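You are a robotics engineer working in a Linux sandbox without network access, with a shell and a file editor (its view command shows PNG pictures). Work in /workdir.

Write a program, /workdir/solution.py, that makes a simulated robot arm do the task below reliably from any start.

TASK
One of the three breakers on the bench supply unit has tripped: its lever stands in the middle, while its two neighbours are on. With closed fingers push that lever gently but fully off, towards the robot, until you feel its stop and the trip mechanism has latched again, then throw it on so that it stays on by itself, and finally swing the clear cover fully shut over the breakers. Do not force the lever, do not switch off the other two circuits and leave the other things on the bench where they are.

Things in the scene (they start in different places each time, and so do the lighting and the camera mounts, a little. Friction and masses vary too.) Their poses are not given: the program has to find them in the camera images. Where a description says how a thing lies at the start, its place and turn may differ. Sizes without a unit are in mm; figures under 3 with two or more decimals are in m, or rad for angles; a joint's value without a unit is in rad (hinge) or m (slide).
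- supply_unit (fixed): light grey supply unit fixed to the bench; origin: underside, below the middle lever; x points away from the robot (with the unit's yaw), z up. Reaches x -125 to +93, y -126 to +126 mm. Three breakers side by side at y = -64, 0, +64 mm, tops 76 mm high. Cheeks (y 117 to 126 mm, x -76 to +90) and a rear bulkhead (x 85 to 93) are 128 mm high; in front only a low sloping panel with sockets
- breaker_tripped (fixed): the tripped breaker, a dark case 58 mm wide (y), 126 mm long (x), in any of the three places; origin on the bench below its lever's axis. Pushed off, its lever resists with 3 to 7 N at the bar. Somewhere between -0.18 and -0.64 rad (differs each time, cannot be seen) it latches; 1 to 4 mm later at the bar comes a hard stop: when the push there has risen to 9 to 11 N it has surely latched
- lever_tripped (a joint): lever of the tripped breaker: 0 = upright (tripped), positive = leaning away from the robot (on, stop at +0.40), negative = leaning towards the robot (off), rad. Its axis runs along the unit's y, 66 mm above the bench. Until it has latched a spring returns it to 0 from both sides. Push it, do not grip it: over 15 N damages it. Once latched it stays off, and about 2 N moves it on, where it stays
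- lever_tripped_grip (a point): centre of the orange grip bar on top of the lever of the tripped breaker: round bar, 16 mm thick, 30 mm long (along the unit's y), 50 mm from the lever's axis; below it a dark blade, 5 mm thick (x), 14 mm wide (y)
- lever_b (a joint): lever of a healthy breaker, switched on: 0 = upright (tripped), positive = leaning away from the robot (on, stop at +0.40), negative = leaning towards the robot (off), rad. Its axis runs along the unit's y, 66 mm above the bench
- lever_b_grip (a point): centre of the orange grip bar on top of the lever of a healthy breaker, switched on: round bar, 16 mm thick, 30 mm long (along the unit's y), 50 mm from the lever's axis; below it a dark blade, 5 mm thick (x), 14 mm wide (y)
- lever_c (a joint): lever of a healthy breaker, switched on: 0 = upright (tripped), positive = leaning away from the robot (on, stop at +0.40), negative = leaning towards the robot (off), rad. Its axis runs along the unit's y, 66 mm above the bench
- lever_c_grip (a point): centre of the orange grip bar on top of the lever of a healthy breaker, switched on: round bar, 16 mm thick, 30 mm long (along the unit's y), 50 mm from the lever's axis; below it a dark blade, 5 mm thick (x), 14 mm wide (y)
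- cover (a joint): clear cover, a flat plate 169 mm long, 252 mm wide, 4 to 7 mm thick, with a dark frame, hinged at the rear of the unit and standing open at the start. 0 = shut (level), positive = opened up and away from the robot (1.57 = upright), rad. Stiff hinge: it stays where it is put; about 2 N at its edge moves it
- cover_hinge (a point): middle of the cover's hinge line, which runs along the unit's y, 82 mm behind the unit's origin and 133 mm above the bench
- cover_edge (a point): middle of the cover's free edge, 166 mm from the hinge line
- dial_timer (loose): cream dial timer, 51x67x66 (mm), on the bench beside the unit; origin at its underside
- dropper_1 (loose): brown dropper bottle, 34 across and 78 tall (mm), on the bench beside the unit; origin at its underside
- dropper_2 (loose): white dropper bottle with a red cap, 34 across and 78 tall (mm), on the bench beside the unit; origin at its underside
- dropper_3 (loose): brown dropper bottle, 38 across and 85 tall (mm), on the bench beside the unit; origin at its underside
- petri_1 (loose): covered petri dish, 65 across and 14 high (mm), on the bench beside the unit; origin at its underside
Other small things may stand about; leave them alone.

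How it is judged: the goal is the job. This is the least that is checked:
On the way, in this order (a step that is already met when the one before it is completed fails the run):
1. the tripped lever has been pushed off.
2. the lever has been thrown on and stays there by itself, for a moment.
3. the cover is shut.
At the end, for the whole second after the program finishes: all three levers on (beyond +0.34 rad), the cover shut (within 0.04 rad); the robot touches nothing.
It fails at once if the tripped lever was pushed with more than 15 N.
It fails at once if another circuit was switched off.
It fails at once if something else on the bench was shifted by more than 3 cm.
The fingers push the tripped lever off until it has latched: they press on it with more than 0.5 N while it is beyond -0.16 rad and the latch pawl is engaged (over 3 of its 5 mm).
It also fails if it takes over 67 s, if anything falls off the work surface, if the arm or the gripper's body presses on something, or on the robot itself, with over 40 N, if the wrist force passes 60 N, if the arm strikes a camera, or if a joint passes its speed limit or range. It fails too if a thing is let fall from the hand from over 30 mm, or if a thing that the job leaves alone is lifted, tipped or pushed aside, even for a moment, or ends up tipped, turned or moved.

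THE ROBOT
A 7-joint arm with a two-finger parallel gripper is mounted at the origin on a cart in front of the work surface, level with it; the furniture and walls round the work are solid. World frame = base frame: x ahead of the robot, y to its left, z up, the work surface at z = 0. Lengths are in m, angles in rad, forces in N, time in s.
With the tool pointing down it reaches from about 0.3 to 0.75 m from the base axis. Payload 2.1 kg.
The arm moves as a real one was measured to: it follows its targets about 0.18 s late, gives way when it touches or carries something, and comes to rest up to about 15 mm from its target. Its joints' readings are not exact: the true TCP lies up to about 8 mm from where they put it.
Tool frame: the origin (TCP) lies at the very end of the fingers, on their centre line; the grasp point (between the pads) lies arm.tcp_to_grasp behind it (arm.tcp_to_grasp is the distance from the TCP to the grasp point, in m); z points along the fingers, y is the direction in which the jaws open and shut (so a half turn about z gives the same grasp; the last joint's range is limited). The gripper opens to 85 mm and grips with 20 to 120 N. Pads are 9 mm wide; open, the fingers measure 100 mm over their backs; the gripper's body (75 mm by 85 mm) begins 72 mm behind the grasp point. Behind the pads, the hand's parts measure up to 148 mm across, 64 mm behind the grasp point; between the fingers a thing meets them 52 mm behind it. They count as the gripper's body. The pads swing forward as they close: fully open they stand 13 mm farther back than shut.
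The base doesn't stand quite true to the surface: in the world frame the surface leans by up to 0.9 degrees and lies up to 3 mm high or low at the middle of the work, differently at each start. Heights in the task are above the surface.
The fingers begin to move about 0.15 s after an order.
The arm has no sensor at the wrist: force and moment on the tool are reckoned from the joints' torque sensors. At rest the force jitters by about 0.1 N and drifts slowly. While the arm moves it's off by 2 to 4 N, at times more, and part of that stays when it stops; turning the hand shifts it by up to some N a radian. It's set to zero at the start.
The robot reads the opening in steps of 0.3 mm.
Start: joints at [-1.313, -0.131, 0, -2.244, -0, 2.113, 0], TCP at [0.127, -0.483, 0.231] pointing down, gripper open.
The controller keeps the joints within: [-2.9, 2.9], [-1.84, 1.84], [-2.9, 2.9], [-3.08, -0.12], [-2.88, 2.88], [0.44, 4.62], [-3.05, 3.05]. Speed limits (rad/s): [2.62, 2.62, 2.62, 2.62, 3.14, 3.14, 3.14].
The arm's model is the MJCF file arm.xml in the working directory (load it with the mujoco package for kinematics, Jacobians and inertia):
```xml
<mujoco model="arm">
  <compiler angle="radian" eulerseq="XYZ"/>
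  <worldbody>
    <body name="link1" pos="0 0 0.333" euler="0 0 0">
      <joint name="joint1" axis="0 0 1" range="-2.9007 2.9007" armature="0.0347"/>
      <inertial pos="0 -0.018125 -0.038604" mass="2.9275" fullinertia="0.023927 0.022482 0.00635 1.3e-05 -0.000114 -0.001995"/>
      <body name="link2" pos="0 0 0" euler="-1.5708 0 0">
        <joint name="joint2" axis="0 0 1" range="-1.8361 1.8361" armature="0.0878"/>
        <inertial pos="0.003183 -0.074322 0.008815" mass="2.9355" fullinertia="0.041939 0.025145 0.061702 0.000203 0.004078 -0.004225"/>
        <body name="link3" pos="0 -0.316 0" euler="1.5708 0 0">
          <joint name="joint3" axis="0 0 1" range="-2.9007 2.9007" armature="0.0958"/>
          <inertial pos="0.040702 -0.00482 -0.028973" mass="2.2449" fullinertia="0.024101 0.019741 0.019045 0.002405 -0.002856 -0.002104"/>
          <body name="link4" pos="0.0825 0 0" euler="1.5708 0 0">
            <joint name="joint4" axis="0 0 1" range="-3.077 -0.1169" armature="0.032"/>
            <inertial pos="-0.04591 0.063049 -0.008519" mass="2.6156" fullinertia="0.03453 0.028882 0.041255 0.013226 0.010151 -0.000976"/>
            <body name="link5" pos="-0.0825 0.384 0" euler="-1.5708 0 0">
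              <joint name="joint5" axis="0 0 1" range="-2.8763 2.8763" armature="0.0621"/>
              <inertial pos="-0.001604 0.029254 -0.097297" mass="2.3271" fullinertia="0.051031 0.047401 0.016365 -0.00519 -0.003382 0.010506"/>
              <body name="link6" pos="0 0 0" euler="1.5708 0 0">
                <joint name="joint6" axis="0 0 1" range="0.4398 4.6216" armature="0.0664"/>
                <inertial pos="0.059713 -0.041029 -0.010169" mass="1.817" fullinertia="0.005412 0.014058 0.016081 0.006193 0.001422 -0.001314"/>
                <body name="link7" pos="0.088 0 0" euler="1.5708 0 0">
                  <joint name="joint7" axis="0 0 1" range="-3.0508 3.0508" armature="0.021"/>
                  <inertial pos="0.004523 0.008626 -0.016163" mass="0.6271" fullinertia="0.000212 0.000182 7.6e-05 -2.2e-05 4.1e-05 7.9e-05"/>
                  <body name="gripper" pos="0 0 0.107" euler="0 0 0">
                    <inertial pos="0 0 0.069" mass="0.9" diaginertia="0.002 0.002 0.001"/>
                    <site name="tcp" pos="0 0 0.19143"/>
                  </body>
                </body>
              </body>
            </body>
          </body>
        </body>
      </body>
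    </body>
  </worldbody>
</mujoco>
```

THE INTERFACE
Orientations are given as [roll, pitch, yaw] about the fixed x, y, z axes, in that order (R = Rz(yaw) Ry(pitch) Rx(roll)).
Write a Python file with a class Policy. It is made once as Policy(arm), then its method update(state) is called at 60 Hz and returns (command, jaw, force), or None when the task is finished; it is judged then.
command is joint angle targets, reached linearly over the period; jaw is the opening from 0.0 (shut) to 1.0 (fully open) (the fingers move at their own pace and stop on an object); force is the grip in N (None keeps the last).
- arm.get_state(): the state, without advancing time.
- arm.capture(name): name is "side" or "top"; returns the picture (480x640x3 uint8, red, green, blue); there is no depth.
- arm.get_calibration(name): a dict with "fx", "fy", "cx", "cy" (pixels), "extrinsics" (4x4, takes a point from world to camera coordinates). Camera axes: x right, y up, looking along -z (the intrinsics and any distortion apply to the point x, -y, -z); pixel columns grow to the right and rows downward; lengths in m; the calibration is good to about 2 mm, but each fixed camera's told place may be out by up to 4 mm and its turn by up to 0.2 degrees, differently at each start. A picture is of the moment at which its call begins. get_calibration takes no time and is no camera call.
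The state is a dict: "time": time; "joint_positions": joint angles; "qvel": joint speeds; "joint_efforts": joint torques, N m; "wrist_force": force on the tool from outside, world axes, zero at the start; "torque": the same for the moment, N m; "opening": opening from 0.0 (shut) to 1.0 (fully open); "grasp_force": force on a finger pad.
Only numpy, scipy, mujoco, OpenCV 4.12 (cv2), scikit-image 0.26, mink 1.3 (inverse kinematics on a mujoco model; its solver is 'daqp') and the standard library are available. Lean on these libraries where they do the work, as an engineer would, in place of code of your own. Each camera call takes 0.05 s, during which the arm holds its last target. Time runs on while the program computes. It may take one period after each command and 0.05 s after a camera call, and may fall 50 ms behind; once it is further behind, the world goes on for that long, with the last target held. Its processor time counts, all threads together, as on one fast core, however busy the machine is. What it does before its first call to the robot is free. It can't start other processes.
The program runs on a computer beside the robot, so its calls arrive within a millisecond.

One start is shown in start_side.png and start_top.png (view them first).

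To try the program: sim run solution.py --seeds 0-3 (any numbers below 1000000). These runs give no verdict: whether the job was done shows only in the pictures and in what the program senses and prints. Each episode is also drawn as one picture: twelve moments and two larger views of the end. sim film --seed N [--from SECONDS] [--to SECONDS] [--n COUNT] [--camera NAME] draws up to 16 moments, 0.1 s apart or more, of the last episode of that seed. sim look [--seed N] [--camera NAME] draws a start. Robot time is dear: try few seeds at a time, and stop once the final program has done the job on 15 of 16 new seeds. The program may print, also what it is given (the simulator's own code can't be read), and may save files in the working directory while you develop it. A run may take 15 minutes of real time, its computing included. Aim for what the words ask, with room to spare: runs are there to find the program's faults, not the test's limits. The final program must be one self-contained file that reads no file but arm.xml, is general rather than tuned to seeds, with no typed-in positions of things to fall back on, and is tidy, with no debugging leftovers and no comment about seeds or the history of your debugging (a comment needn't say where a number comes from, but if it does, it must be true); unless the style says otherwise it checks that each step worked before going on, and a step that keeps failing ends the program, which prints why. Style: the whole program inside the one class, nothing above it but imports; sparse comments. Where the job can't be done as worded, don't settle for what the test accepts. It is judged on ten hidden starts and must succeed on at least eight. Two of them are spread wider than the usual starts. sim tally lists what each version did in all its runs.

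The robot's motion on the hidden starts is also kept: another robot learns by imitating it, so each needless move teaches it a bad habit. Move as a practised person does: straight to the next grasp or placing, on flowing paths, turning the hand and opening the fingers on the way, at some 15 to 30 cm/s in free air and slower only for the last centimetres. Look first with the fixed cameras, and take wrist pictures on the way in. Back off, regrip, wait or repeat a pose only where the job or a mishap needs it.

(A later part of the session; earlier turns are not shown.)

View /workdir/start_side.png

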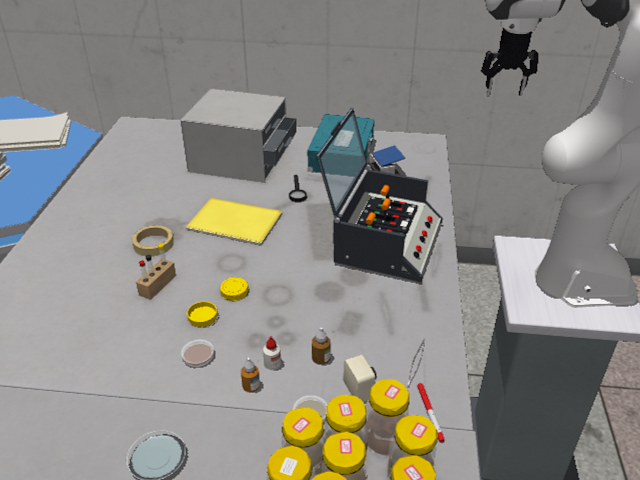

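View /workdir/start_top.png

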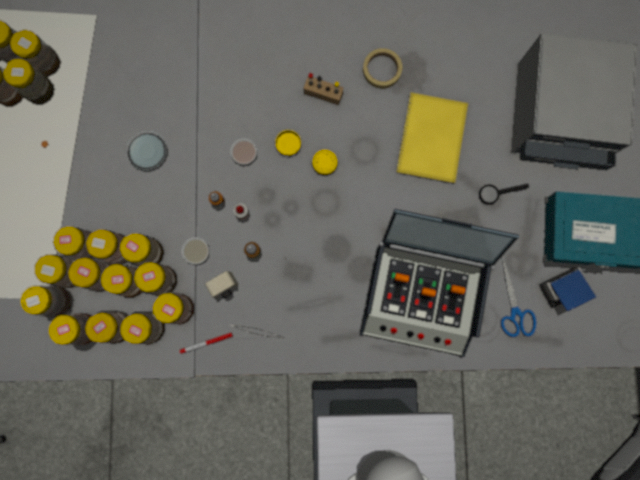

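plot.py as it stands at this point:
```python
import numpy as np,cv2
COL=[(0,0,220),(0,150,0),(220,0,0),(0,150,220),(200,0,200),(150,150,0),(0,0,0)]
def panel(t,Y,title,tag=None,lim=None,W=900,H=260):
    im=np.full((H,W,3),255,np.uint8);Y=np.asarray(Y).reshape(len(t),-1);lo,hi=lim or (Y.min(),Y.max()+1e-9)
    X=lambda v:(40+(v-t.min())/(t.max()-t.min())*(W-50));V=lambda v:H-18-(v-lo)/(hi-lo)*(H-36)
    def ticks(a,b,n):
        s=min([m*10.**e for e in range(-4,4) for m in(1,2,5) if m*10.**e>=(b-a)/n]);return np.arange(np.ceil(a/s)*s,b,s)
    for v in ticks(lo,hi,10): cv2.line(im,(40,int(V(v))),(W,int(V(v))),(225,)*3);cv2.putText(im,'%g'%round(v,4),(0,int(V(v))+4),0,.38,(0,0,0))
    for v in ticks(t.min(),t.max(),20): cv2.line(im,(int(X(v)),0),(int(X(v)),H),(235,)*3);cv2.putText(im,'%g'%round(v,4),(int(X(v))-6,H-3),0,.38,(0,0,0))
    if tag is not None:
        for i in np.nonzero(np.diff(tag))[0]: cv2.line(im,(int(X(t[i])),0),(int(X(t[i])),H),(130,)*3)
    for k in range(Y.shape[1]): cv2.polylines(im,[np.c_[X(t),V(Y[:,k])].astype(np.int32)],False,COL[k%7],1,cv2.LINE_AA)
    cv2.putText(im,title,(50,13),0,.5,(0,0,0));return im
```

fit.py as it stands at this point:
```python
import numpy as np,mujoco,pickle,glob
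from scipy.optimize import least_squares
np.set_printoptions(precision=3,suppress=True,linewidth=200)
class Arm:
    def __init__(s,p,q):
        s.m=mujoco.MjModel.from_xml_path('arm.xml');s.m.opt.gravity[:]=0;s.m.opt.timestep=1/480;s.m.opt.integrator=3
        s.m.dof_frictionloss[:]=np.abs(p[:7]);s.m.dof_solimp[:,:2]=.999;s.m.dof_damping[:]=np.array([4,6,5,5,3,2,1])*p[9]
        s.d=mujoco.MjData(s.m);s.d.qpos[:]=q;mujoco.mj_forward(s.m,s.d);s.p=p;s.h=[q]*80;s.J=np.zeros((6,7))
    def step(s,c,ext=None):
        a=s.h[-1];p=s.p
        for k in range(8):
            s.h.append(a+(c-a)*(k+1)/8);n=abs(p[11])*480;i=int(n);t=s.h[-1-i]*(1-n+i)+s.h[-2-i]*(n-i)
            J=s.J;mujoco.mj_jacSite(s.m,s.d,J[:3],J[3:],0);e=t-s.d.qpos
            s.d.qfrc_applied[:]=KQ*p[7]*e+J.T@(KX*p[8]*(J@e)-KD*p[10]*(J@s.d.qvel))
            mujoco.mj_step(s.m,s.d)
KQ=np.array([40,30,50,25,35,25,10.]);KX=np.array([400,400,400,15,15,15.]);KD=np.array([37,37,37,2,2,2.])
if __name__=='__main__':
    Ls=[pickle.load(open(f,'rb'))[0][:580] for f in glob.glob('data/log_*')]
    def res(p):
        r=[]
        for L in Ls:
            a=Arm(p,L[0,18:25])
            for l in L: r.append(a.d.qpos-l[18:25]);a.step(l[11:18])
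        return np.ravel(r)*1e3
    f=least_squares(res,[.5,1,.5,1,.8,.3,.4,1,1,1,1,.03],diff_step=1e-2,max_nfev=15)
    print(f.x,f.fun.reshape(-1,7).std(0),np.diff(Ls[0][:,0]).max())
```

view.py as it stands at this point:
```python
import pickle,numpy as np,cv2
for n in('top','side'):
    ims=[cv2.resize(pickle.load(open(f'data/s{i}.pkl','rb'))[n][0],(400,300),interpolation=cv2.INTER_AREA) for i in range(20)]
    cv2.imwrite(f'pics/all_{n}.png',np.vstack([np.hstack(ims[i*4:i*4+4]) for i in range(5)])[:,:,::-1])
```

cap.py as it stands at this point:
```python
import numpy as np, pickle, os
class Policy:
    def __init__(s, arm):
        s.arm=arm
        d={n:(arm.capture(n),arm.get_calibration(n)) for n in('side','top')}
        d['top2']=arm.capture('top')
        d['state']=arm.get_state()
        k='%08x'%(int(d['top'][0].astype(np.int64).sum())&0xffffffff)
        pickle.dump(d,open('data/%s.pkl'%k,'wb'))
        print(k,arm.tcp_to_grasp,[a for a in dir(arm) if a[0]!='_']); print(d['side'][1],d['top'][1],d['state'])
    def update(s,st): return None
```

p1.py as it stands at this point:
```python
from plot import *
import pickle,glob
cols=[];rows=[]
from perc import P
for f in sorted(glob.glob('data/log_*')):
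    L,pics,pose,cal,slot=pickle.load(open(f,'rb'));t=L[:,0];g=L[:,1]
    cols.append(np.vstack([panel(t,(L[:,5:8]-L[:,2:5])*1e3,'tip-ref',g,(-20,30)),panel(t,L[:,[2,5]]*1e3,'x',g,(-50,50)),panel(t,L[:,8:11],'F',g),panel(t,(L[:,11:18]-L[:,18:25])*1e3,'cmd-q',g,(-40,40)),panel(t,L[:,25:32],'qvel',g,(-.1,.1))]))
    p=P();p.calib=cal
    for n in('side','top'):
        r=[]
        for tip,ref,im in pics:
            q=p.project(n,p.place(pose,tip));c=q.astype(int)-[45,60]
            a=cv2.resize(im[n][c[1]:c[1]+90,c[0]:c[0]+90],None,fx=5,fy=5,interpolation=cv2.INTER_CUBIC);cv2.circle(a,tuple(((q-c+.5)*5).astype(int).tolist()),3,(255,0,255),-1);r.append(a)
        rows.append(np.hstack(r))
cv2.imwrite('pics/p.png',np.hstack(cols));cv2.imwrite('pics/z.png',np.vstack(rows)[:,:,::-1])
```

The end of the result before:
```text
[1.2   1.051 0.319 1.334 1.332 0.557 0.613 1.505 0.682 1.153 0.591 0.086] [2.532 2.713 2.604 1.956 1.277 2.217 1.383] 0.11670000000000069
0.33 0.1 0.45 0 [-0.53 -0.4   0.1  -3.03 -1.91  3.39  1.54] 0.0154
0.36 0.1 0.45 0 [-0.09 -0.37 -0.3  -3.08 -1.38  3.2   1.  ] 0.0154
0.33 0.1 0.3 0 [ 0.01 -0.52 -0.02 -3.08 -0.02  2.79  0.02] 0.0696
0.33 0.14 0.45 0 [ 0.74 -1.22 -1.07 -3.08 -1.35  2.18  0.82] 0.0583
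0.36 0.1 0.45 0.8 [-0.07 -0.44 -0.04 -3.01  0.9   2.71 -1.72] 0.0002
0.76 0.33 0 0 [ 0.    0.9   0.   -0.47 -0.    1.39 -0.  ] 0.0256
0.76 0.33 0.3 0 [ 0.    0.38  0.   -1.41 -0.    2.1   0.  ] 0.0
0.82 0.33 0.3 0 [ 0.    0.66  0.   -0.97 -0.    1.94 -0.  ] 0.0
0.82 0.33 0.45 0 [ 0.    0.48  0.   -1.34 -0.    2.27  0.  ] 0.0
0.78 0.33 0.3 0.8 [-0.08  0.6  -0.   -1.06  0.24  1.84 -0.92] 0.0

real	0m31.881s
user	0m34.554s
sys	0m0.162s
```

```bash
cd /workdir; cat > solution.py <<'E'
import itertools
from collections import deque

import cv2
import mink
import mujoco
import numpy as np
from scipy.interpolate import BSpline
from scipy.ndimage import map_coordinates
from scipy.optimize import least_squares
from scipy.spatial.transform import Rotation


class Policy:
    """Resets the tripped breaker, throws it on and shuts the cover, all with closed fingers.

    A hand pose is [x, y, z, tilt, yaw] of the fingertips in the supply unit's frame.
    A positive tilt leans the hand towards the robot.
    """

    PITCH = 0.064
    AXIS_Z = 0.066
    LEVER = 0.050
    ON = 0.40
    HINGE = np.array([0.082, 0.0, 0.133])
    COVER = 0.166
    TOUCH = 0.0125  # bar's radius plus half a pad's width

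    DT = 1 / 60
    LAG_TICKS = 11
    ATTEMPTS = 3
    # Rough model of the arm's give and joint friction, fitted to its logged motion.
    JOINT_STIFFNESS = np.diag([60.0, 45, 75, 38, 52, 38, 15])
    TOOL_STIFFNESS = np.diag([270.0, 270, 270, 10, 10, 10])
    FRICTION = np.array([0.9, 0.9, 0.3, 1.1, 1.0, 0.45, 0.5])

    def __init__(self, arm):
        self.arm = arm
        self.model = mujoco.MjModel.from_xml_path("arm.xml")
        self.planned = mink.Configuration(self.model)
        self.measured = mink.Configuration(self.model)
        self.limits = [mink.ConfigurationLimit(self.model, min_distance_from_limits=0.06)]
        self.tool_task = mink.FrameTask("tcp", "site", position_cost=1.0, orientation_cost=0.2)
        self.elbow_task = mink.PostureTask(self.model, cost=[0, 0, 0.02, 0, 0, 0, 0])
        self.elbow_task.set_target(np.zeros(7))
        self.trim = np.zeros(7)
        self.load = np.zeros(3)
        self.sent = deque(maxlen=self.LAG_TICKS + 1)
        self.forces = deque(maxlen=40)
        self.calib = {cam: arm.get_calibration(cam) for cam in ("top", "side")}
        self.pixel_shift = {cam: np.zeros(2) for cam in self.calib}
        self.job = self.run()

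    def update(self, state):
        self.state = state
        self.measured.update(state["joint_positions"])
        self.forces.append(np.array(state["wrist_force"]))
        try:
            return next(self.job, None)
        except RuntimeError as error:
            print(f"Giving up: {error}")
            return None

    # The job

    def run(self):
        images = {cam: self.arm.capture(cam) for cam in self.calib}
        self.locate_unit(images)
        self.cover_angle = self.measure_cover(images)
        self.lane = self.bar(self.slot, 0)[1]
        self.off_tilt = self.reachable_tilt(-0.02, 0.45)
        self.front_tilt = self.reachable_tilt(-0.06, 0.15)
        self.hold_here()
        yield from self.attempt(self.reset_breaker)
        yield from self.attempt(self.shut_cover)
        print("Done: the breaker is on and the cover is shut.")

    def attempt(self, step):
        for tries in range(self.ATTEMPTS):
            try:
                return (yield from step(again=tries > 0))
            except RuntimeError as error:
                reason = f"{step.__name__}: {error}"
                print(reason)
            yield from self.back_off()
        raise RuntimeError(f"{reason} ({self.ATTEMPTS} attempts)")

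    def reset_breaker(self, again):
        upright_x, off_x = yield from self.push_off(again)
        yield from self.throw_on(upright_x, off_x)
        yield from self.reach_behind_cover()
        angle = self.measure_lever()
        if angle is None:
            print("The lever is hidden from both cameras; going by touch alone.")
        elif angle < self.ON / 2:
            raise RuntimeError("the lever did not stay on")

    def push_off(self, again):
        """Returns the bar's x as felt when upright and at the off stop."""
        tilt = self.off_tilt
        offset = self.beside_bar(+1, tilt, depth=0.015)
        start = self.hand(self.bar(self.slot, 0) + offset + [0.018, 0, 0], tilt)
        way_in = [] if again else [self.hand([-0.06, self.lane - 0.06, 0.23], 0.8 * tilt)]
        yield from self.move(way_in + [self.withdrawn(start, 0.08), self.withdrawn(start, 0.04), start])

        def path(x, first_touch):
            upright = offset[0] if first_touch is None else first_touch
            return self.hand([x, self.lane, self.bar_height(min(x - upright, 0)) + offset[2]], tilt)

        touch, stop = yield from self.push(path, axis=0, end=offset[0] - 0.055, force=10.0, speed=0.025)
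        if stop is None:
            raise RuntimeError("felt no stop while pushing the lever off")
        if touch - stop < 0.006:
            raise RuntimeError("the fingers were blocked before the lever had moved")
        return touch - offset[0], stop - offset[0]

    def throw_on(self, upright_x, off_x):
        tilt = self.front_tilt
        offset = self.beside_bar(-1, tilt, depth=0.011)
        upright = upright_x + offset[0]
        on = upright + self.LEVER * np.sin(self.ON)

        def path(x, first_touch=None):
            return self.hand([x, self.lane, self.bar_height(x - upright) + offset[2]], tilt)

        start = path(off_x + offset[0] - 0.011)
        clear = self.pose + [0.007, 0, 0.004, 0, 0]
        yield from self.move([clear, self.withdrawn(clear, 0.046), self.withdrawn(start, 0.046),
                              self.withdrawn(start, 0.02), start])
        _, stop = yield from self.push(path, axis=0, end=on + 0.012, force=6.0, speed=0.04)
        if stop is not None and stop < on - 0.012:
            raise RuntimeError("the lever was blocked on its way on")

    def reach_behind_cover(self):
        edge = self.on_cover(self.cover_angle, self.COVER, self.lane)
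        if self.cover_angle > 1.3:
            goal = self.hand(edge + [0.036, 0, -0.026], 0.3)
        else:
            goal = self.hand(self.on_cover(self.cover_angle + 0.25, 0.145, self.lane), 0.3)
        over = max(edge[2], goal[2]) + 0.045
        front = min(self.pose[0] - 0.008, edge[0] - 0.04)
        yield from self.move([self.hand([front, self.lane, self.pose[2] + 0.006], self.pose[3]),
                              self.hand([front - 0.004, self.lane, self.pose[2] + 0.06], self.pose[3]),
                              self.hand([edge[0] - 0.06, self.lane, over], 0.3),
                              self.hand([goal[0] - 0.015, self.lane, over], 0.3), goal])

    def shut_cover(self, again):
        if again:
            self.cover_angle = self.measure_cover({cam: self.arm.capture(cam) for cam in self.calib})
            yield from self.reach_behind_cover()
        angles = np.linspace(min(self.cover_angle, 1.6), 0.17, 8)
        tilts = np.linspace(self.pose[3], self.front_tilt, 8)
        arc = [self.hand(self.on_cover(a, 0.14, self.lane), t) for a, t in zip(angles, tilts)]
        yield from self.move(arc, speed=0.15, bump=15.0)
        shut_z = self.HINGE[2] + 0.003
        _, stop = yield from self.push(lambda z, _: self.hand([*arc[-1][:2], z], self.front_tilt),
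                                       axis=2, end=shut_z - 0.02, force=7.0, speed=0.035)
        if stop is None or stop > shut_z + 0.014:
            raise RuntimeError("did not feel the cover come down on the unit")
        yield from self.move([self.withdrawn(self.pose, 0.06)], bump=np.inf)

    def back_off(self):
        """Gets clear of the levers and the cover, to above the front of the unit."""
        self.hold_here()
        height = 0.17 if self.pose[2] < 0.15 else self.HINGE[2] + self.COVER + 0.05
        above = self.withdrawn(self.pose, max(height - self.pose[2], 0.02))
        front = self.hand([-0.06, self.lane, max(above[2], 0.22)], self.front_tilt)
        yield from self.move([above, above, front], speed=0.15, bump=np.inf)

    # Geometry

    def bar(self, slot, angle):
        return np.array([self.LEVER * np.sin(angle), (slot - 1) * self.PITCH,
                         self.AXIS_Z + self.LEVER * np.cos(angle)])

    def bars(self, tripped):
        return np.array([self.bar(slot, 0 if slot == tripped else self.ON) for slot in range(3)])

    def bar_height(self, x):
        return self.AXIS_Z + np.sqrt(self.LEVER ** 2 - min(abs(x), 0.036) ** 2)

    def beside_bar(self, side, tilt, depth):
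        """Fingertips relative to the bar's centre when the fingers' flank lies against it."""
        return Rotation.from_euler("y", -tilt).apply([side * self.TOUCH, 0, -depth])

    def on_cover(self, angle, radius, y):
        return self.HINGE + np.stack([-radius * np.cos(angle), y, radius * np.sin(angle)], -1)

    @staticmethod
    def hand(point, tilt):
        return np.array([*point, tilt, 0.0])

    @staticmethod
    def withdrawn(pose, distance):
        return pose + distance * np.array([-np.sin(pose[3]), 0, np.cos(pose[3]), 0, 0])

    @staticmethod
    def to_world(unit, points):
        return Rotation.from_euler("z", unit[3]).apply(points) + unit[:3]

    # Vision

    def locate_unit(self, images):
        """Finds the unit's [x, y, z, yaw] and the slot of the tripped breaker."""
        self.slot, guess, top_pixels = self.match_bars(images["top"])
        bars = self.bars(self.slot)
        centre = bars.mean(0)
        seen = {"top": top_pixels.mean(0)}
        expected = self.project("side", self.to_world(guess, bars))
        gaps = (self.orange_blobs(images["side"])[:, None] - expected).reshape(-1, 2)
        gaps = gaps[np.linalg.norm(gaps, axis=1) < 8]
        if len(gaps):
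            seen["side"] = self.project("side", self.to_world(guess, centre)) + np.median(gaps, 0)

        def misfit(position):
            point = self.to_world([*position, guess[3]], centre)
            return [pixel - self.project(cam, point) for cam, pixel in seen.items()]

        # The last residual holds the unit near the bench's nominal height.
        position = least_squares(lambda p: np.append(misfit(p), p[2] / 0.0017), guess[:3]).x
        self.pixel_shift.update(zip(seen, misfit(position)))
        self.unit = np.append(position, guess[3])
        self.axes = Rotation.from_euler("z", guess[3]).as_matrix()

    def match_bars(self, image):
        pixels = self.orange_blobs(image)
        spots = self.back_project("top", pixels, self.AXIS_Z + self.LEVER)
        grey = self.log_grey(image)
        best, best_contrast = None, 0.15
        for trio in map(list, itertools.combinations(np.argsort(spots[:, 1]), 3)):
            spacing = np.linalg.norm(np.diff(spots[trio], axis=0), axis=1)
            if np.abs(spacing - self.PITCH).max() > 0.012:
                continue
            for slot in range(3):
                def misfit(v):
                    points = self.to_world(np.insert(v, 2, 0), self.bars(slot))
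                    return (self.project("top", points) - pixels[trio]).ravel()

                fit = least_squares(misfit, [*spots[trio[1], :2], 0])
                unit = np.insert(fit.x, 2, 0)
                contrast = self.case_contrast(grey, unit)
                if fit.cost < 8 and contrast > best_contrast:
                    best, best_contrast = (slot, unit, pixels[trio]), contrast
        if best is None:
            raise RuntimeError("the top camera shows no row of three levers with one tripped")
        return best

    def case_contrast(self, grey, unit):
        """How much lighter it is just outside the three breaker cases than just inside."""
        inner, outer = [], []
        for y, side in itertools.product((-self.PITCH, 0, self.PITCH), (-1, 1)):
            for x in np.linspace(-0.055, 0.055, 12):
                inner.append([x, y + side * 0.026, 0.076])
                outer.append([x, y + side * 0.032, 0.076])
            for dy in np.linspace(-0.02, 0.02, 5):
                inner.append([side * 0.059, y + dy, 0.076])
                outer.append([side * 0.067, y + dy, 0.076])
        return self.sample("top", grey, unit, outer) - self.sample("top", grey, unit, inner)

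    def measure_cover(self, images):
        """The angle at which the cover's outline best lies on thin dark lines."""
        side = np.linspace(0.04, 0.16, 13)
        radius = np.r_[side, np.full(21, 0.164), side]
        y = np.r_[np.full(13, -0.123), np.linspace(-0.115, 0.115, 21), np.full(13, 0.123)]
        angles = np.arange(0.3, 2.3, 0.02)
        score = np.zeros(len(angles))
        for cam, image in images.items():
            lines = cv2.morphologyEx(self.log_grey(image), cv2.MORPH_BLACKHAT, np.ones((7, 7), np.uint8))
            lines = cv2.GaussianBlur(np.minimum(lines, 0.4), (0, 0), 1.2)
            score += [self.sample(cam, lines, self.unit, self.on_cover(a, radius, y)) for a in angles]
        return angles[score.argmax()]

    def measure_lever(self):
        """The tripped breaker's lever angle, or None if its bar is out of sight."""
        angles = np.linspace(-0.7, 0.5, 25)
        for cam in ("side", "top"):
            orange = cv2.GaussianBlur(self.orange_mask(self.arm.capture(cam)), (0, 0), 2.0) / 255
            score = [self.sample(cam, orange, self.unit, [self.bar(self.slot, a)]) for a in angles]
            if max(score) > 0.5:
                return angles[np.argmax(score)]
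        return None

    @staticmethod
    def orange_mask(image):
        return cv2.inRange(cv2.cvtColor(image, cv2.COLOR_RGB2HSV), (8, 110, 55), (20, 255, 255))

    def orange_blobs(self, image):
        _, _, stats, centres = cv2.connectedComponentsWithStats(self.orange_mask(image))
        area = stats[:, cv2.CC_STAT_AREA]
        return centres[(area > 30) & (area < 260)]

    @staticmethod
    def log_grey(image):
        return np.log(cv2.cvtColor(image, cv2.COLOR_RGB2GRAY).astype(np.float32) + 10)

    def project(self, cam, points):
        c = self.calib[cam]
        x, y, z = (points @ c["extrinsics"][:3, :3].T + c["extrinsics"][:3, 3]).T
        return np.stack([c["cx"] - c["fx"] * x / z, c["cy"] + c["fy"] * y / z], -1) + self.pixel_shift[cam]

    def back_project(self, cam, pixels, height):
        c = self.calib[cam]
        mount = np.linalg.inv(c["extrinsics"])
        u, v = pixels.T
        rays = np.c_[(u - c["cx"]) / c["fx"], (c["cy"] - v) / c["fy"], -np.ones_like(u)] @ mount[:3, :3].T
        return mount[:3, 3] + rays * (height - mount[2, 3]) / rays[:, 2:]

    def sample(self, cam, image, unit, points):
        u, v = self.project(cam, self.to_world(unit, points)).T
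        return map_coordinates(image, [v, u], order=1, mode="nearest").mean()

    # Motion

    def move(self, poses, speed=0.28, bump=9.0):
        """Flows past the poses to the last one; a force rising by `bump` N ends the move."""
        points = np.vstack([self.pose, *poses])
        degree = min(3, len(points) - 1)
        knots = np.r_[np.zeros(degree), np.linspace(0, 1, len(points) - degree + 1), np.ones(degree)]
        curve = BSpline(knots, points, degree)
        u = np.linspace(0, 1, 300)
        times = self.timing(curve(u), speed)
        for tick, t in enumerate(np.arange(self.DT, times[-1] + self.DT, self.DT)):
            # The force of the push before needs time to leave the record.
            if tick > 1.5 * self.forces.maxlen and np.linalg.norm(self.force() - self.force(ago=30)) > bump:
                raise RuntimeError("the hand ran into something")
            self.load *= 0.8
            yield self.command(curve(np.interp(t, times, u)))

    @staticmethod
    def timing(poses, speed, acceleration=0.6, braking=0.3):
        steps = np.diff(poses, axis=0) * [1, 1, 1, 0.2, 0.2]
        lengths = np.linalg.norm(steps, axis=1) + 1e-9
        along = np.r_[0, np.cumsum(lengths)]
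        bend = np.linalg.norm(np.diff(steps / lengths[:, None], axis=0), axis=1) / lengths[1:]
        squared = np.r_[0, np.minimum(speed ** 2, acceleration / (bend + 1e-9)), 0]
        squared = np.minimum.accumulate(squared - 2 * acceleration * along) + 2 * acceleration * along
        squared = np.minimum.accumulate((squared + 2 * braking * along)[::-1])[::-1] - 2 * braking * along
        speeds = np.sqrt(np.maximum(squared, 1e-8))
        return np.r_[0, np.cumsum(2 * lengths / (speeds[1:] + speeds[:-1]))]

    def push(self, path, axis, end, force, speed):
        """Draws the fingers along path(s, first_touch) on a soft spring until `force` N resists.

        s is the fingertips' coordinate on `axis`. Returns s at the first touch and at the stop,
        each None if it was not felt before `end`.
        """
        s = self.tip()[axis]
        sign = np.sign(end - s)
        free = [self.force()]
        touch, drive, held = None, 0.0, 0
        while sign * (end - s) > 0:
            last, s = s, self.tip()[axis]
            pose = path(s, touch)
            heading = (path(s + sign * 1e-4, touch) - pose)[:3]
            heading /= np.linalg.norm(heading)
            felt = self.force() - np.median(free, 0)
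            resistance = max(-felt @ heading, np.linalg.norm(felt) - 2.0)
            if touch is None:
                free.append(self.force())
                if resistance > 2.0:
                    touch = s
            held = held + 1 if resistance > force else 0
            if held >= 4:
                return touch, s
            if drive > force + 8:
                raise RuntimeError("the arm is held back, but the fingers feel no stop")
            pace = speed * np.clip((force - resistance) / 4, 0.25, 1) * (held == 0)
            drive += 600 * (pace * self.DT - (s - last) / heading[axis])
            self.load = drive * heading
            yield self.command(pose, heading * speed)
        return touch, None

    def command(self, pose, push_velocity=None):
        """Joint targets for a hand pose, corrected for the arm's friction and give."""
        self.pose = pose
        previous = self.planned.q
        goal = self.solve_ik(self.planned, pose, 2)
        self.sent.append(goal)
        jacobian = np.zeros((6, 7))
        mujoco.mj_jacSite(self.model, self.measured.data, jacobian[:3], jacobian[3:], self.model.site("tcp").id)
        if push_velocity is None:
            rates = (goal - previous) / self.DT
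            error = self.sent[0] - self.measured.q
        else:
            rates = np.linalg.pinv(jacobian * [1, 1, 0, 1, 1, 1, 1])[:, :3] @ self.axes @ push_velocity
            error = goal - self.measured.q
        self.trim = np.clip(self.trim + 2.5 * self.DT * error, -0.04, 0.04)
        torque = self.FRICTION * np.tanh(rates / 0.015) + jacobian[:3].T @ self.axes @ self.load
        stiffness = self.JOINT_STIFFNESS + jacobian.T @ self.TOOL_STIFFNESS @ jacobian
        target = goal + 0.4 * error + self.trim + np.linalg.solve(stiffness, torque)
        low, high = self.model.jnt_range.T
        return np.clip(target, low + 0.02, high - 0.02), 0.0, 40.0

    def solve_ik(self, configuration, pose, iterations):
        rotation = mink.SO3.from_rpy_radians(np.pi, -pose[3], self.unit[3] + pose[4])
        position = self.to_world(self.unit, pose[:3])
        self.tool_task.set_target(mink.SE3.from_rotation_and_translation(rotation, position))
        for _ in range(iterations):
            step = mink.solve_ik(configuration, [self.tool_task, self.elbow_task], 1.0, "daqp",
                                 damping=1e-4, limits=self.limits)
            configuration.integrate_inplace(step, 1.0)
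        return configuration.q

    def reachable_tilt(self, x, wanted):
        """The tilt nearest to the wanted one that leaves the elbow room to fold at this x."""
        trial = mink.Configuration(self.model, np.array([0, 0, 0, -2.5, 0, 2.5, 0]))
        for tilt in np.linspace(wanted, wanted - 0.35, 8):
            if self.solve_ik(trial, self.hand([x, self.lane, 0.13], tilt), 8)[3] > -2.9:
                break
        return tilt

    def hold_here(self):
        """Restarts the plan from where the hand really is."""
        rotation = self.axes.T @ self.measured.data.site("tcp").xmat.reshape(3, 3)
        _, pitch, yaw = Rotation.from_matrix(rotation).as_euler("xyz")
        self.pose = np.array([*self.tip(), -pitch, yaw])
        self.planned.update(self.measured.q)
        self.sent.clear()
        self.trim[:] = 0
        self.load[:] = 0

    def tip(self):
        return self.axes.T @ (self.measured.data.site("tcp").xpos - self.unit[:3])

    def force(self, ago=0):
        return self.axes.T @ np.mean(list(self.forces)[::-1][ago:ago + 3], 0)
E
cat > tp.py <<'E'
import pickle,numpy as np,time
from solution import Policy
np.set_printoptions(precision=3,suppress=True,linewidth=200)
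class A:
    def __init__(s,i): s.d=pickle.load(open(f'data/s{i}.pkl','rb'))
    def capture(s,n): return s.d[n][0]
    def get_calibration(s,n): return s.d[n][1]
if __name__=='__main__':
  for i in range(20):
    a=A(i);p=Policy(a);t=time.time();p.update(a.d['state']);t=time.time()-t
    k=p.slot;la=[]
    for p.slot in range(3): la.append(p.measure_lever())
    print(i,k,p.unit,'cov %.2f tilt %.2f %.2f t %.2f'%(p.cover_angle,p.off_tilt,p.front_tilt,t),*p.pixel_shift.values(),np.array(la,float))
E
python tp.py
cat > mkdbg.py <<'E'
import sys
s=open('solution.py').read().replace('class Policy:','class Base:')
s+='''
import pickle
class Policy(Base):
    def __init__(s,arm):
        super().__init__(arm);s.L=[];s.tag=0
    def update(s,st):
        c=super().update(st)
        if c is None: pickle.dump((np.array(s.L),s.unit,s.slot,s.cover_angle),open('logs/%d_%d.pkl'%(s.unit[0]*1e4,s.unit[1]*1e4),'wb'))
        else: s.L.append(np.r_[st['time'],s.tag,s.pose[:3],s.tip(),s.axes.T@st['wrist_force'],c[0],st['joint_positions'],st['qvel'],s.load,s.trim])
        return c
    def move(s,*a,**k):
        if s.tag==0: print('unit',s.unit.round(3),'slot',s.slot,'cover %.2f tilts %.2f %.2f'%(s.cover_angle,s.off_tilt,s.front_tilt))
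        s.tag+=1
        return (yield from super().move(*a,**k))
    def push(s,*a,**k):
        s.tag+=1;n=len(s.L)
        r=yield from super().push(*a,**k)
        F=np.array(s.L)[n:,8:11];F=F-np.median(F[:20],0)
        print('  push t=%.1f..%.1f'%(s.L[n][0],s.L[-1][0]),(np.array(r,float)*1e3).round(1),'F',F[-1].round(1),'max %.1f'%np.linalg.norm(F,axis=1).max(),'drive %.1f'%np.linalg.norm(s.load))
        return r
    def measure_lever(s):
        a=super().measure_lever();print('  lever',a and round(a,2));return a
'''
if len(sys.argv)>1: s+=open(sys.argv[1]).read()
open('dbg.py','w').write(s)
E
cat > p2.py <<'E'
from plot import *
import pickle,glob,os,sys
cols=[]
fs=[glob.glob('logs/%s*'%a)[0] for a in sys.argv[1:]] or sorted(glob.glob('logs/*'),key=os.path.getmtime)[-2:]
for f in fs:
    L,u,slot,ca=pickle.load(open(f,'rb'));t=L[:,0];g=L[:,1]
    ref=np.where(np.isin(g,[2,4,7])[:,None],L[:,2:5],L[np.maximum(np.arange(len(L))-11,0),2:5])
    cols.append(np.vstack([panel(t,(L[:,5:8]-ref)*1e3,f+' tip-ref',g,(-12,12)),panel(t,(L[:,[5,7]]-[0,.1])*1e3,'x, z-100',g,(-70,70)),panel(t,L[:,8:11],'F',g),panel(t,L[:,32:35],'load',g),panel(t[1:],np.linalg.norm(np.diff(L[:,5:8],axis=0),axis=1)/np.diff(t),'speed',g[1:])]))
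cv2.imwrite('pics/p.png',np.hstack(cols))
E
```

```text
0 2 [ 0.506  0.062 -0.001 -0.311] cov 1.78 tilt 0.45 0.15 t 0.08 [ 0.699 -0.996] [0.921 1.289] [0.4 0.4 0. ]
1 1 [0.586 0.01  0.001 0.345] cov 1.86 tilt 0.45 0.15 t 0.07 [-0.518  0.231] [-0.17  -0.969] [0.4 0.  0.4]
2 2 [ 0.479 -0.019 -0.002 -0.452] cov 1.78 tilt 0.45 0.15 t 0.05 [1.383 0.673] [-0.844  2.389] [0.4 0.4 0. ]
3 0 [ 0.477 -0.048 -0.    -0.251] cov 1.72 tilt 0.40 0.15 t 0.05 [ 0.166 -0.113] [0.085 0.33 ] [0.  0.4 0.4]
4 1 [ 0.556  0.089  0.    -0.279] cov 1.74 tilt 0.45 0.15 t 0.05 [-0.083  1.263] [-1.206 -0.462] [0.4 0.  0.4]
5 2 [ 0.542  0.067 -0.    -0.334] cov 1.84 tilt 0.45 0.15 t 0.05 [0.08  0.238] [-0.234  0.097] [0.4 0.4 0. ]
6 2 [ 0.595 -0.037 -0.    -0.488] cov 1.78 tilt 0.45 0.15 t 0.05 [ 0.111 -0.403] [0.397 0.276] [0.4 0.4 0. ]
7 0 [ 0.434  0.09   0.    -0.086] cov 1.74 tilt 0.25 0.10 t 0.06 [-0.078 -0.212] [ 0.216 -0.098] [0.  0.4 0.4]
8 2 [0.504 0.039 0.001 0.015] cov 1.70 tilt 0.45 0.15 t 0.05 [-0.866  0.045] [ 0.061 -1.497] [0.4 0.4 0. ]
9 1 [ 0.506 -0.1   -0.002  0.079] cov 1.76 tilt 0.45 0.15 t 0.06 [ 0.968 -0.392] [0.214 1.936] [0.4 0.  0.4]
10 2 [ 0.534 -0.022 -0.001 -0.27 ] cov 1.88 tilt 0.45 0.15 t 0.06 [0.361 0.054] [-0.131  0.648] [0.4 0.4 0. ]
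11 0 [ 0.552 -0.033 -0.    -0.723] cov 1.66 tilt 0.45 0.15 t 0.05 [0.19  2.938] [-3.069 -0.203] [0.  0.4 0.4]
12 1 [0.567 0.117 0.001 0.009] cov 1.80 tilt 0.45 0.15 t 0.06 [-0.426  0.211] [-0.162 -0.682] [0.4 0.  0.4]
13 1 [0.569 0.132 0.    0.154] cov 1.84 tilt 0.45 0.15 t 0.05 [-0.331 -1.126] [ 1.077 -0.294] [0.4 0.  0.4]
14 2 [0.585 0.037 0.001 0.682] cov 1.76 tilt 0.45 0.15 t 0.05 [-0.346  1.127] [-1.045 -0.886] [0.4  0.4  0.05]
15 2 [ 0.496 -0.044 -0.001 -0.256] cov 1.78 tilt 0.45 0.15 t 0.06 [ 0.56  -0.577] [0.56  1.087] [0.4 0.4 0. ]
16 1 [0.426 0.111 0.001 0.373] cov 1.86 tilt 0.25 0.15 t 0.06 [-0.468  0.843] [-0.757 -0.746] [0.4 0.  0.4]
17 0 [ 0.46  -0.09   0.001 -0.078] cov 1.78 tilt 0.45 0.15 t 0.05 [-0.493  0.433] [-0.399 -1.   ] [0.  0.4 0.4]
18 0 [ 0.567 -0.015  0.    -0.583] cov 1.82 tilt 0.45 0.15 t 0.07 [-0.239 -0.302] [ 0.333 -0.366] [0.  0.4 0.4]
19 1 [ 0.577  0.076  0.001 -0.284] cov 1.76 tilt 0.45 0.15 t 0.06 [-0.298  0.651] [-0.582 -0.642] [0.4 0.  0.4]
```

```bash
cd /workdir; mkdir -p logs; python mkdbg.py; cat > off.py <<'E'
import numpy as np
from fit import Arm
from tp import A
from dbg import Policy
a=A(0);p=Policy(a);r=Arm(np.array([1.2,1.05,.32,1.33,1.33,.56,.61,1.5,.68,1.15,.59,.086]),a.d['state']['joint_positions'])
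for k in range(4000):
    c=p.update(dict(time=k/60,joint_positions=r.d.qpos.copy(),qvel=r.d.qvel.copy(),wrist_force=np.zeros(3)))
    if c is None: break
    r.step(c[0])
L=np.array(p.L);print(k/60,np.abs(L[11:,5:8]-L[:-11,2:5])[:200].max(0))
E
python off.py; rm logs/*; sim run dbg.py --seeds 0-1; python p2.py
```

View /workdir/pics/p.png

```text
unit [ 0.506  0.062 -0.001 -0.311] slot 2 cover 1.78 tilts 0.45 0.15
  push t=3.8..7.3 [nan nan] F [0. 0. 0.] max 0.0 drive 5.1
reset_breaker: felt no stop while pushing the lever off
  push t=10.0..13.4 [nan nan] F [0. 0. 0.] max 0.0 drive 4.1
reset_breaker: felt no stop while pushing the lever off
  push t=16.1..19.4 [nan nan] F [0. 0. 0.] max 0.0 drive 4.1
reset_breaker: felt no stop while pushing the lever off
Giving up: reset_breaker: felt no stop while pushing the lever off (3 attempts)
20.866666666666667 [0.004 0.006 0.004]
seed 0: ran (17.05 s)
  peaks (forces smoothed over 0.04 s; joint_speed as a share of its limit): {'wrist_N': 13.17, 'joint_speed': 0.48}
  printed:
    unit [ 0.506  0.062 -0.001 -0.31 ] slot 2 cover 1.78 tilts 0.45 0.15
      push t=3.9..6.8 [25.3 -0.8] F [8.2 1.3 6.5] max 10.6 drive 13.3
      push t=8.2..10.0 [10.3 10.1] F [-6.4 -3.   7.1] max 16.6 drive 4.0
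      lever 0.4
      push t=14.3..14.9 [143.5 143.8] F [-3.5 -3.5  6.5] max 20.5 drive 3.1
    Done: the breaker is on and the cover is shut.
seed 1: ran (17.5 s)
  peaks (forces smoothed over 0.04 s; joint_speed as a share of its limit): {'wrist_N': 13.48, 'joint_speed': 0.44}
  printed:
    unit [0.586 0.01  0.001 0.347] slot 1 cover 1.86 tilts 0.45 0.15
      push t=3.9..6.9 [27.2 -4.7] F [ 4.4 -1.6 10.3] max 11.4 drive 13.6
      push t=8.2..10.1 [10.5 10.4] F [-6.7  0.9  4.7] max 11.6 drive 4.9
      lever 0.4
      push t=14.6..15.4 [139.3 139.6] F [-4.9  1.9  8.4] max 21.9 drive 3.2
    Done: the breaker is on and the cover is shut.
seed 0 drawn, picture: /workdir/pics/film_24_0.png
seed 1 drawn, picture: /workdir/pics/film_24_1.png
2 run
```

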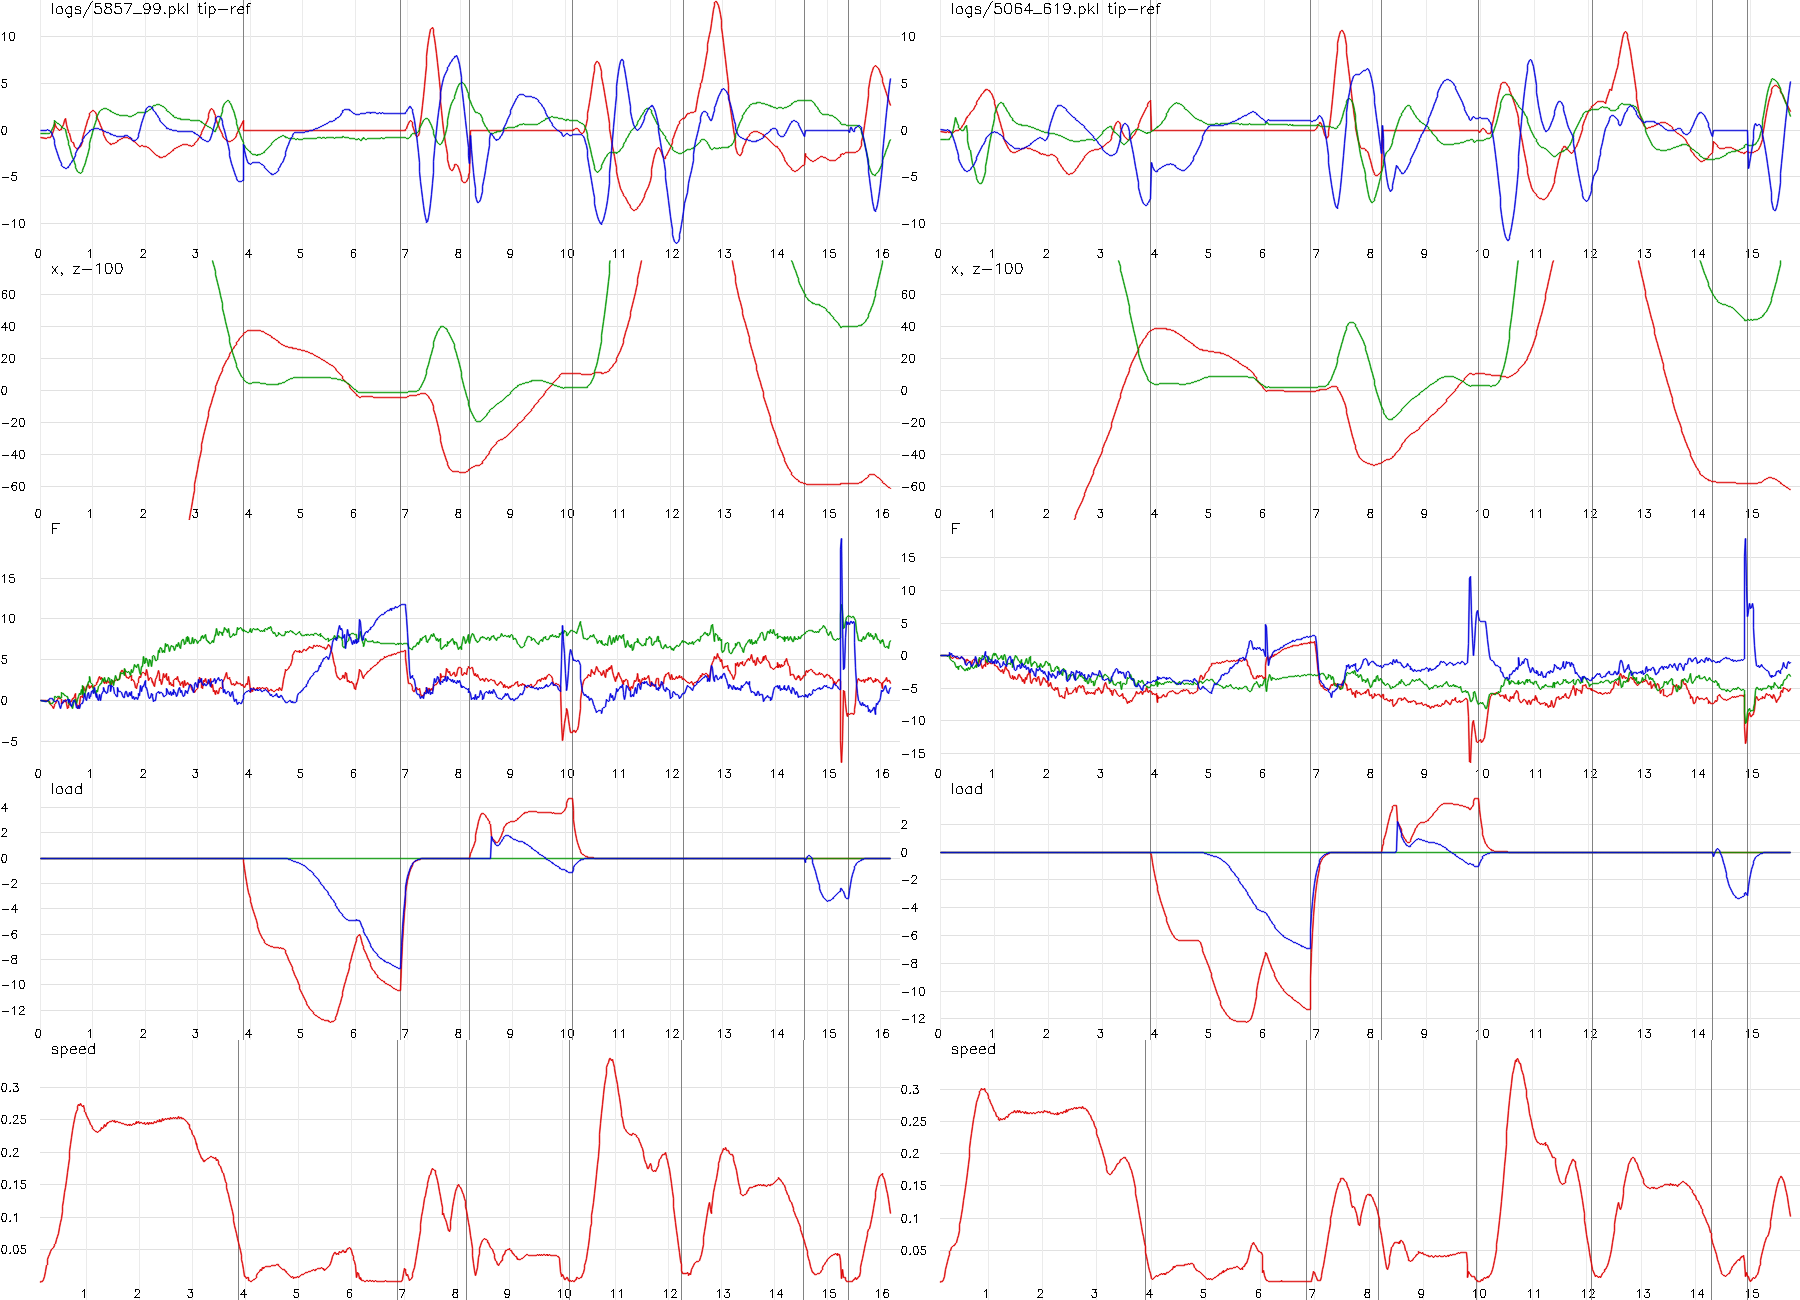

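View /workdir/pics/film_24_1.png

```bash
cd /workdir; mkdir -p fitlogs; cp logs/* fitlogs/; cat > fit.py <<'E'
import numpy as np,mujoco,pickle,glob
from scipy.optimize import least_squares
np.set_printoptions(precision=3,suppress=True,linewidth=200)
# friction7, Kq7, Dq7, Kx2, Dx2, delay, filter
P0=np.r_[.8,1,.5,1.1,1,.45,.5, 50,40,60,32,45,32,13, 4,6,5,5,3,2,1, 350,12,30,1.5,.04,.04]
class Arm:
    def __init__(s,p,q,v=0,h=None):
        s.m=M;s.m.dof_frictionloss[:]=p[:7];s.m.dof_damping[:]=p[14:21]
        s.d=mujoco.MjData(s.m);s.d.qpos[:]=q;s.d.qvel[:]=v;mujoco.mj_forward(s.m,s.d);s.p=p;s.J=np.zeros((6,7))
        s.h=[q]*80 if h is None else list(np.repeat(h,8,0));s.t=s.h[-1-int((p[25]+p[26])*480)].copy()
        s.kx=np.repeat(p[21:23],3);s.dx=np.repeat(p[23:25],3)
    def step(s,c,ext=None):
        a=s.h[-1];p=s.p;n=p[25]*480;i=int(n);al=1-np.exp(-1/480/p[26])
        for k in range(8):
            s.h.append(a+(c-a)*(k+1)/8);s.t+=al*(s.h[-1-i]*(1-n+i)+s.h[-2-i]*(n-i)-s.t)
            J=s.J;mujoco.mj_jacSite(s.m,s.d,J[:3],J[3:],0);e=s.t-s.d.qpos
            s.d.qfrc_applied[:]=p[7:14]*e+J.T@(s.kx*(J@e)-s.dx*(J@s.d.qvel))
            if ext: s.f=ext(s.d.site_xpos[0],J[:3]@s.d.qvel);s.d.qfrc_applied+=J[:3].T@s.f
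            mujoco.mj_step(s.m,s.d)
M=mujoco.MjModel.from_xml_path('arm.xml');M.opt.gravity[:]=0;M.opt.timestep=1/480;M.opt.integrator=3;M.dof_solimp[:,:2]=.999
def one(f):
    L=pickle.load(open(f,'rb'))[0];g=L[:,1]
    segs=[np.nonzero(g==k)[0] for k in(1,3,5)];segs=[(20,segs[0][-1]+40),(segs[1][14],segs[1][-1]+20),(segs[2][14],segs[2][-1])]
    def res(x):
        p=P0*np.exp(x);r=[]
        for i,j in segs:
            a=Arm(p,L[i,18:25],L[i,25:32],L[i-19:i,11:18])
            for l in L[i:j]: r.append(a.d.qpos-l[18:25]);a.step(l[11:18])
        return np.r_[np.ravel(r)*1e3,x*5]
    f=least_squares(lambda y:res(y-1),np.ones(27),diff_step=1e-2,max_nfev=14)
    print(P0*np.exp(f.x-1),f.fun[:-27].reshape(-1,7).std(0));return P0*np.exp(f.x-1)
if __name__=='__main__':
    from multiprocessing import Pool
    np.save('fitp.npy',Pool(2).map(one,glob.glob('fitlogs/*')))
E
time OMP_NUM_THREADS=1 python fit.py; sim film --seed 1 --from 8.4 --to 10 --n 9
```

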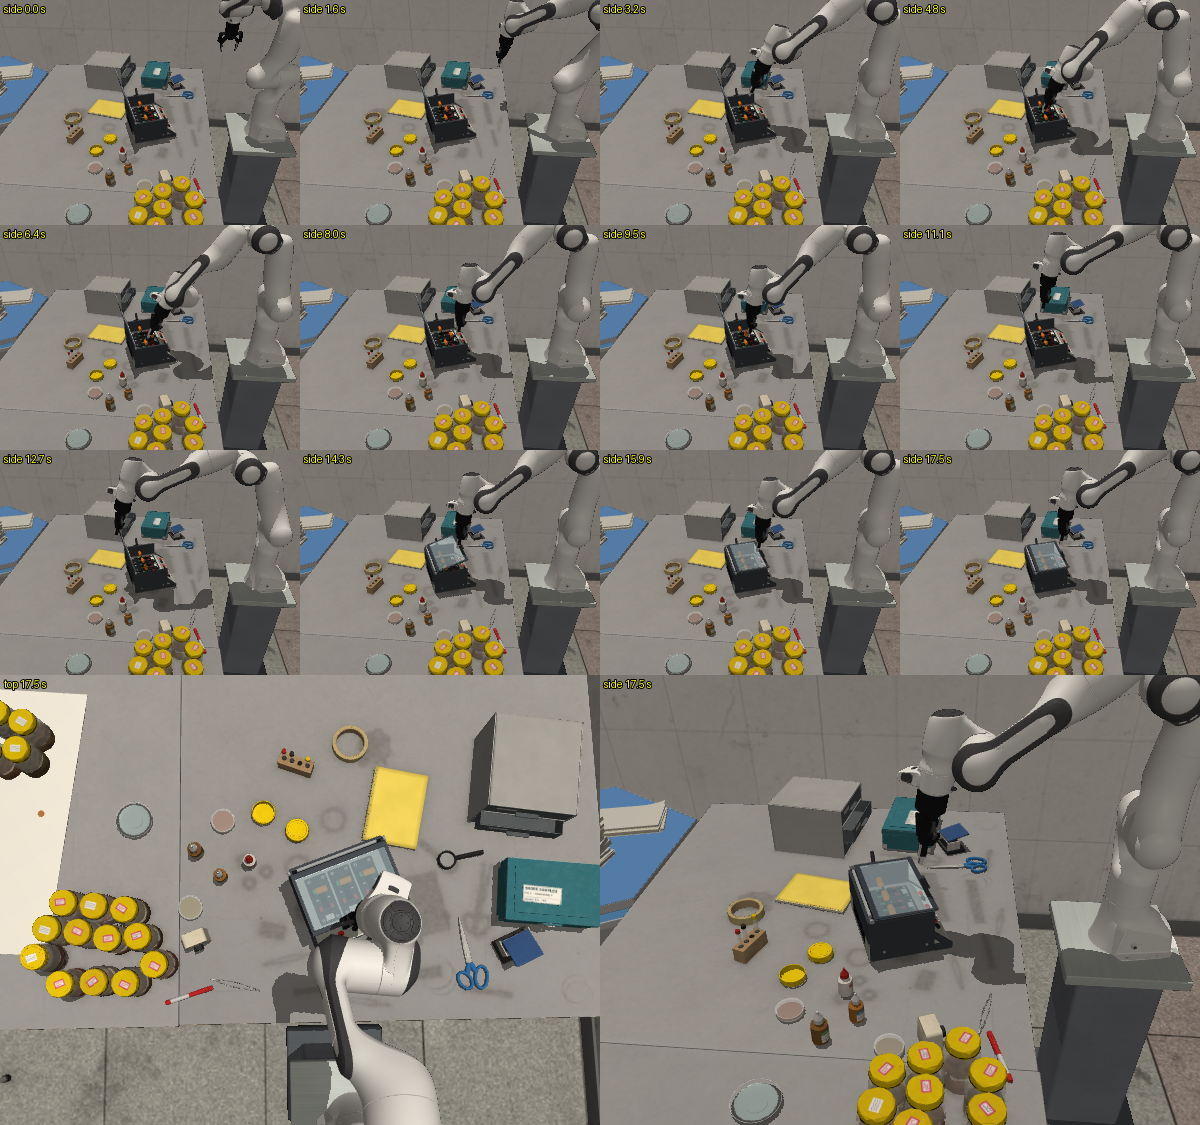

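```text
[  1.215   1.251   0.459   1.057   0.711   0.056   0.371  76.962  39.619  70.096  29.953  25.274  30.425  10.849   6.519   5.928  99.719   5.157   1.924   4.147   1.047 328.238   7.283  32.418
   0.868   0.046   0.033] [2.026 4.079 1.719 4.516 0.948 4.626 1.228]
[  0.58    1.404   0.337   0.848   1.043   0.123   0.563  27.462  47.205  42.398  32.803  44.709  31.681  12.862   2.085   7.062  76.814   6.944   3.55    3.92    1.183 340.715  15.65   33.746
   1.928   0.065   0.016] [2.104 3.372 1.021 4.66  1.287 4.792 1.113]
picture: /workdir/pics/part_0_1.png

real	0m32.731s
user	1m1.426s
sys	0m0.116s
```

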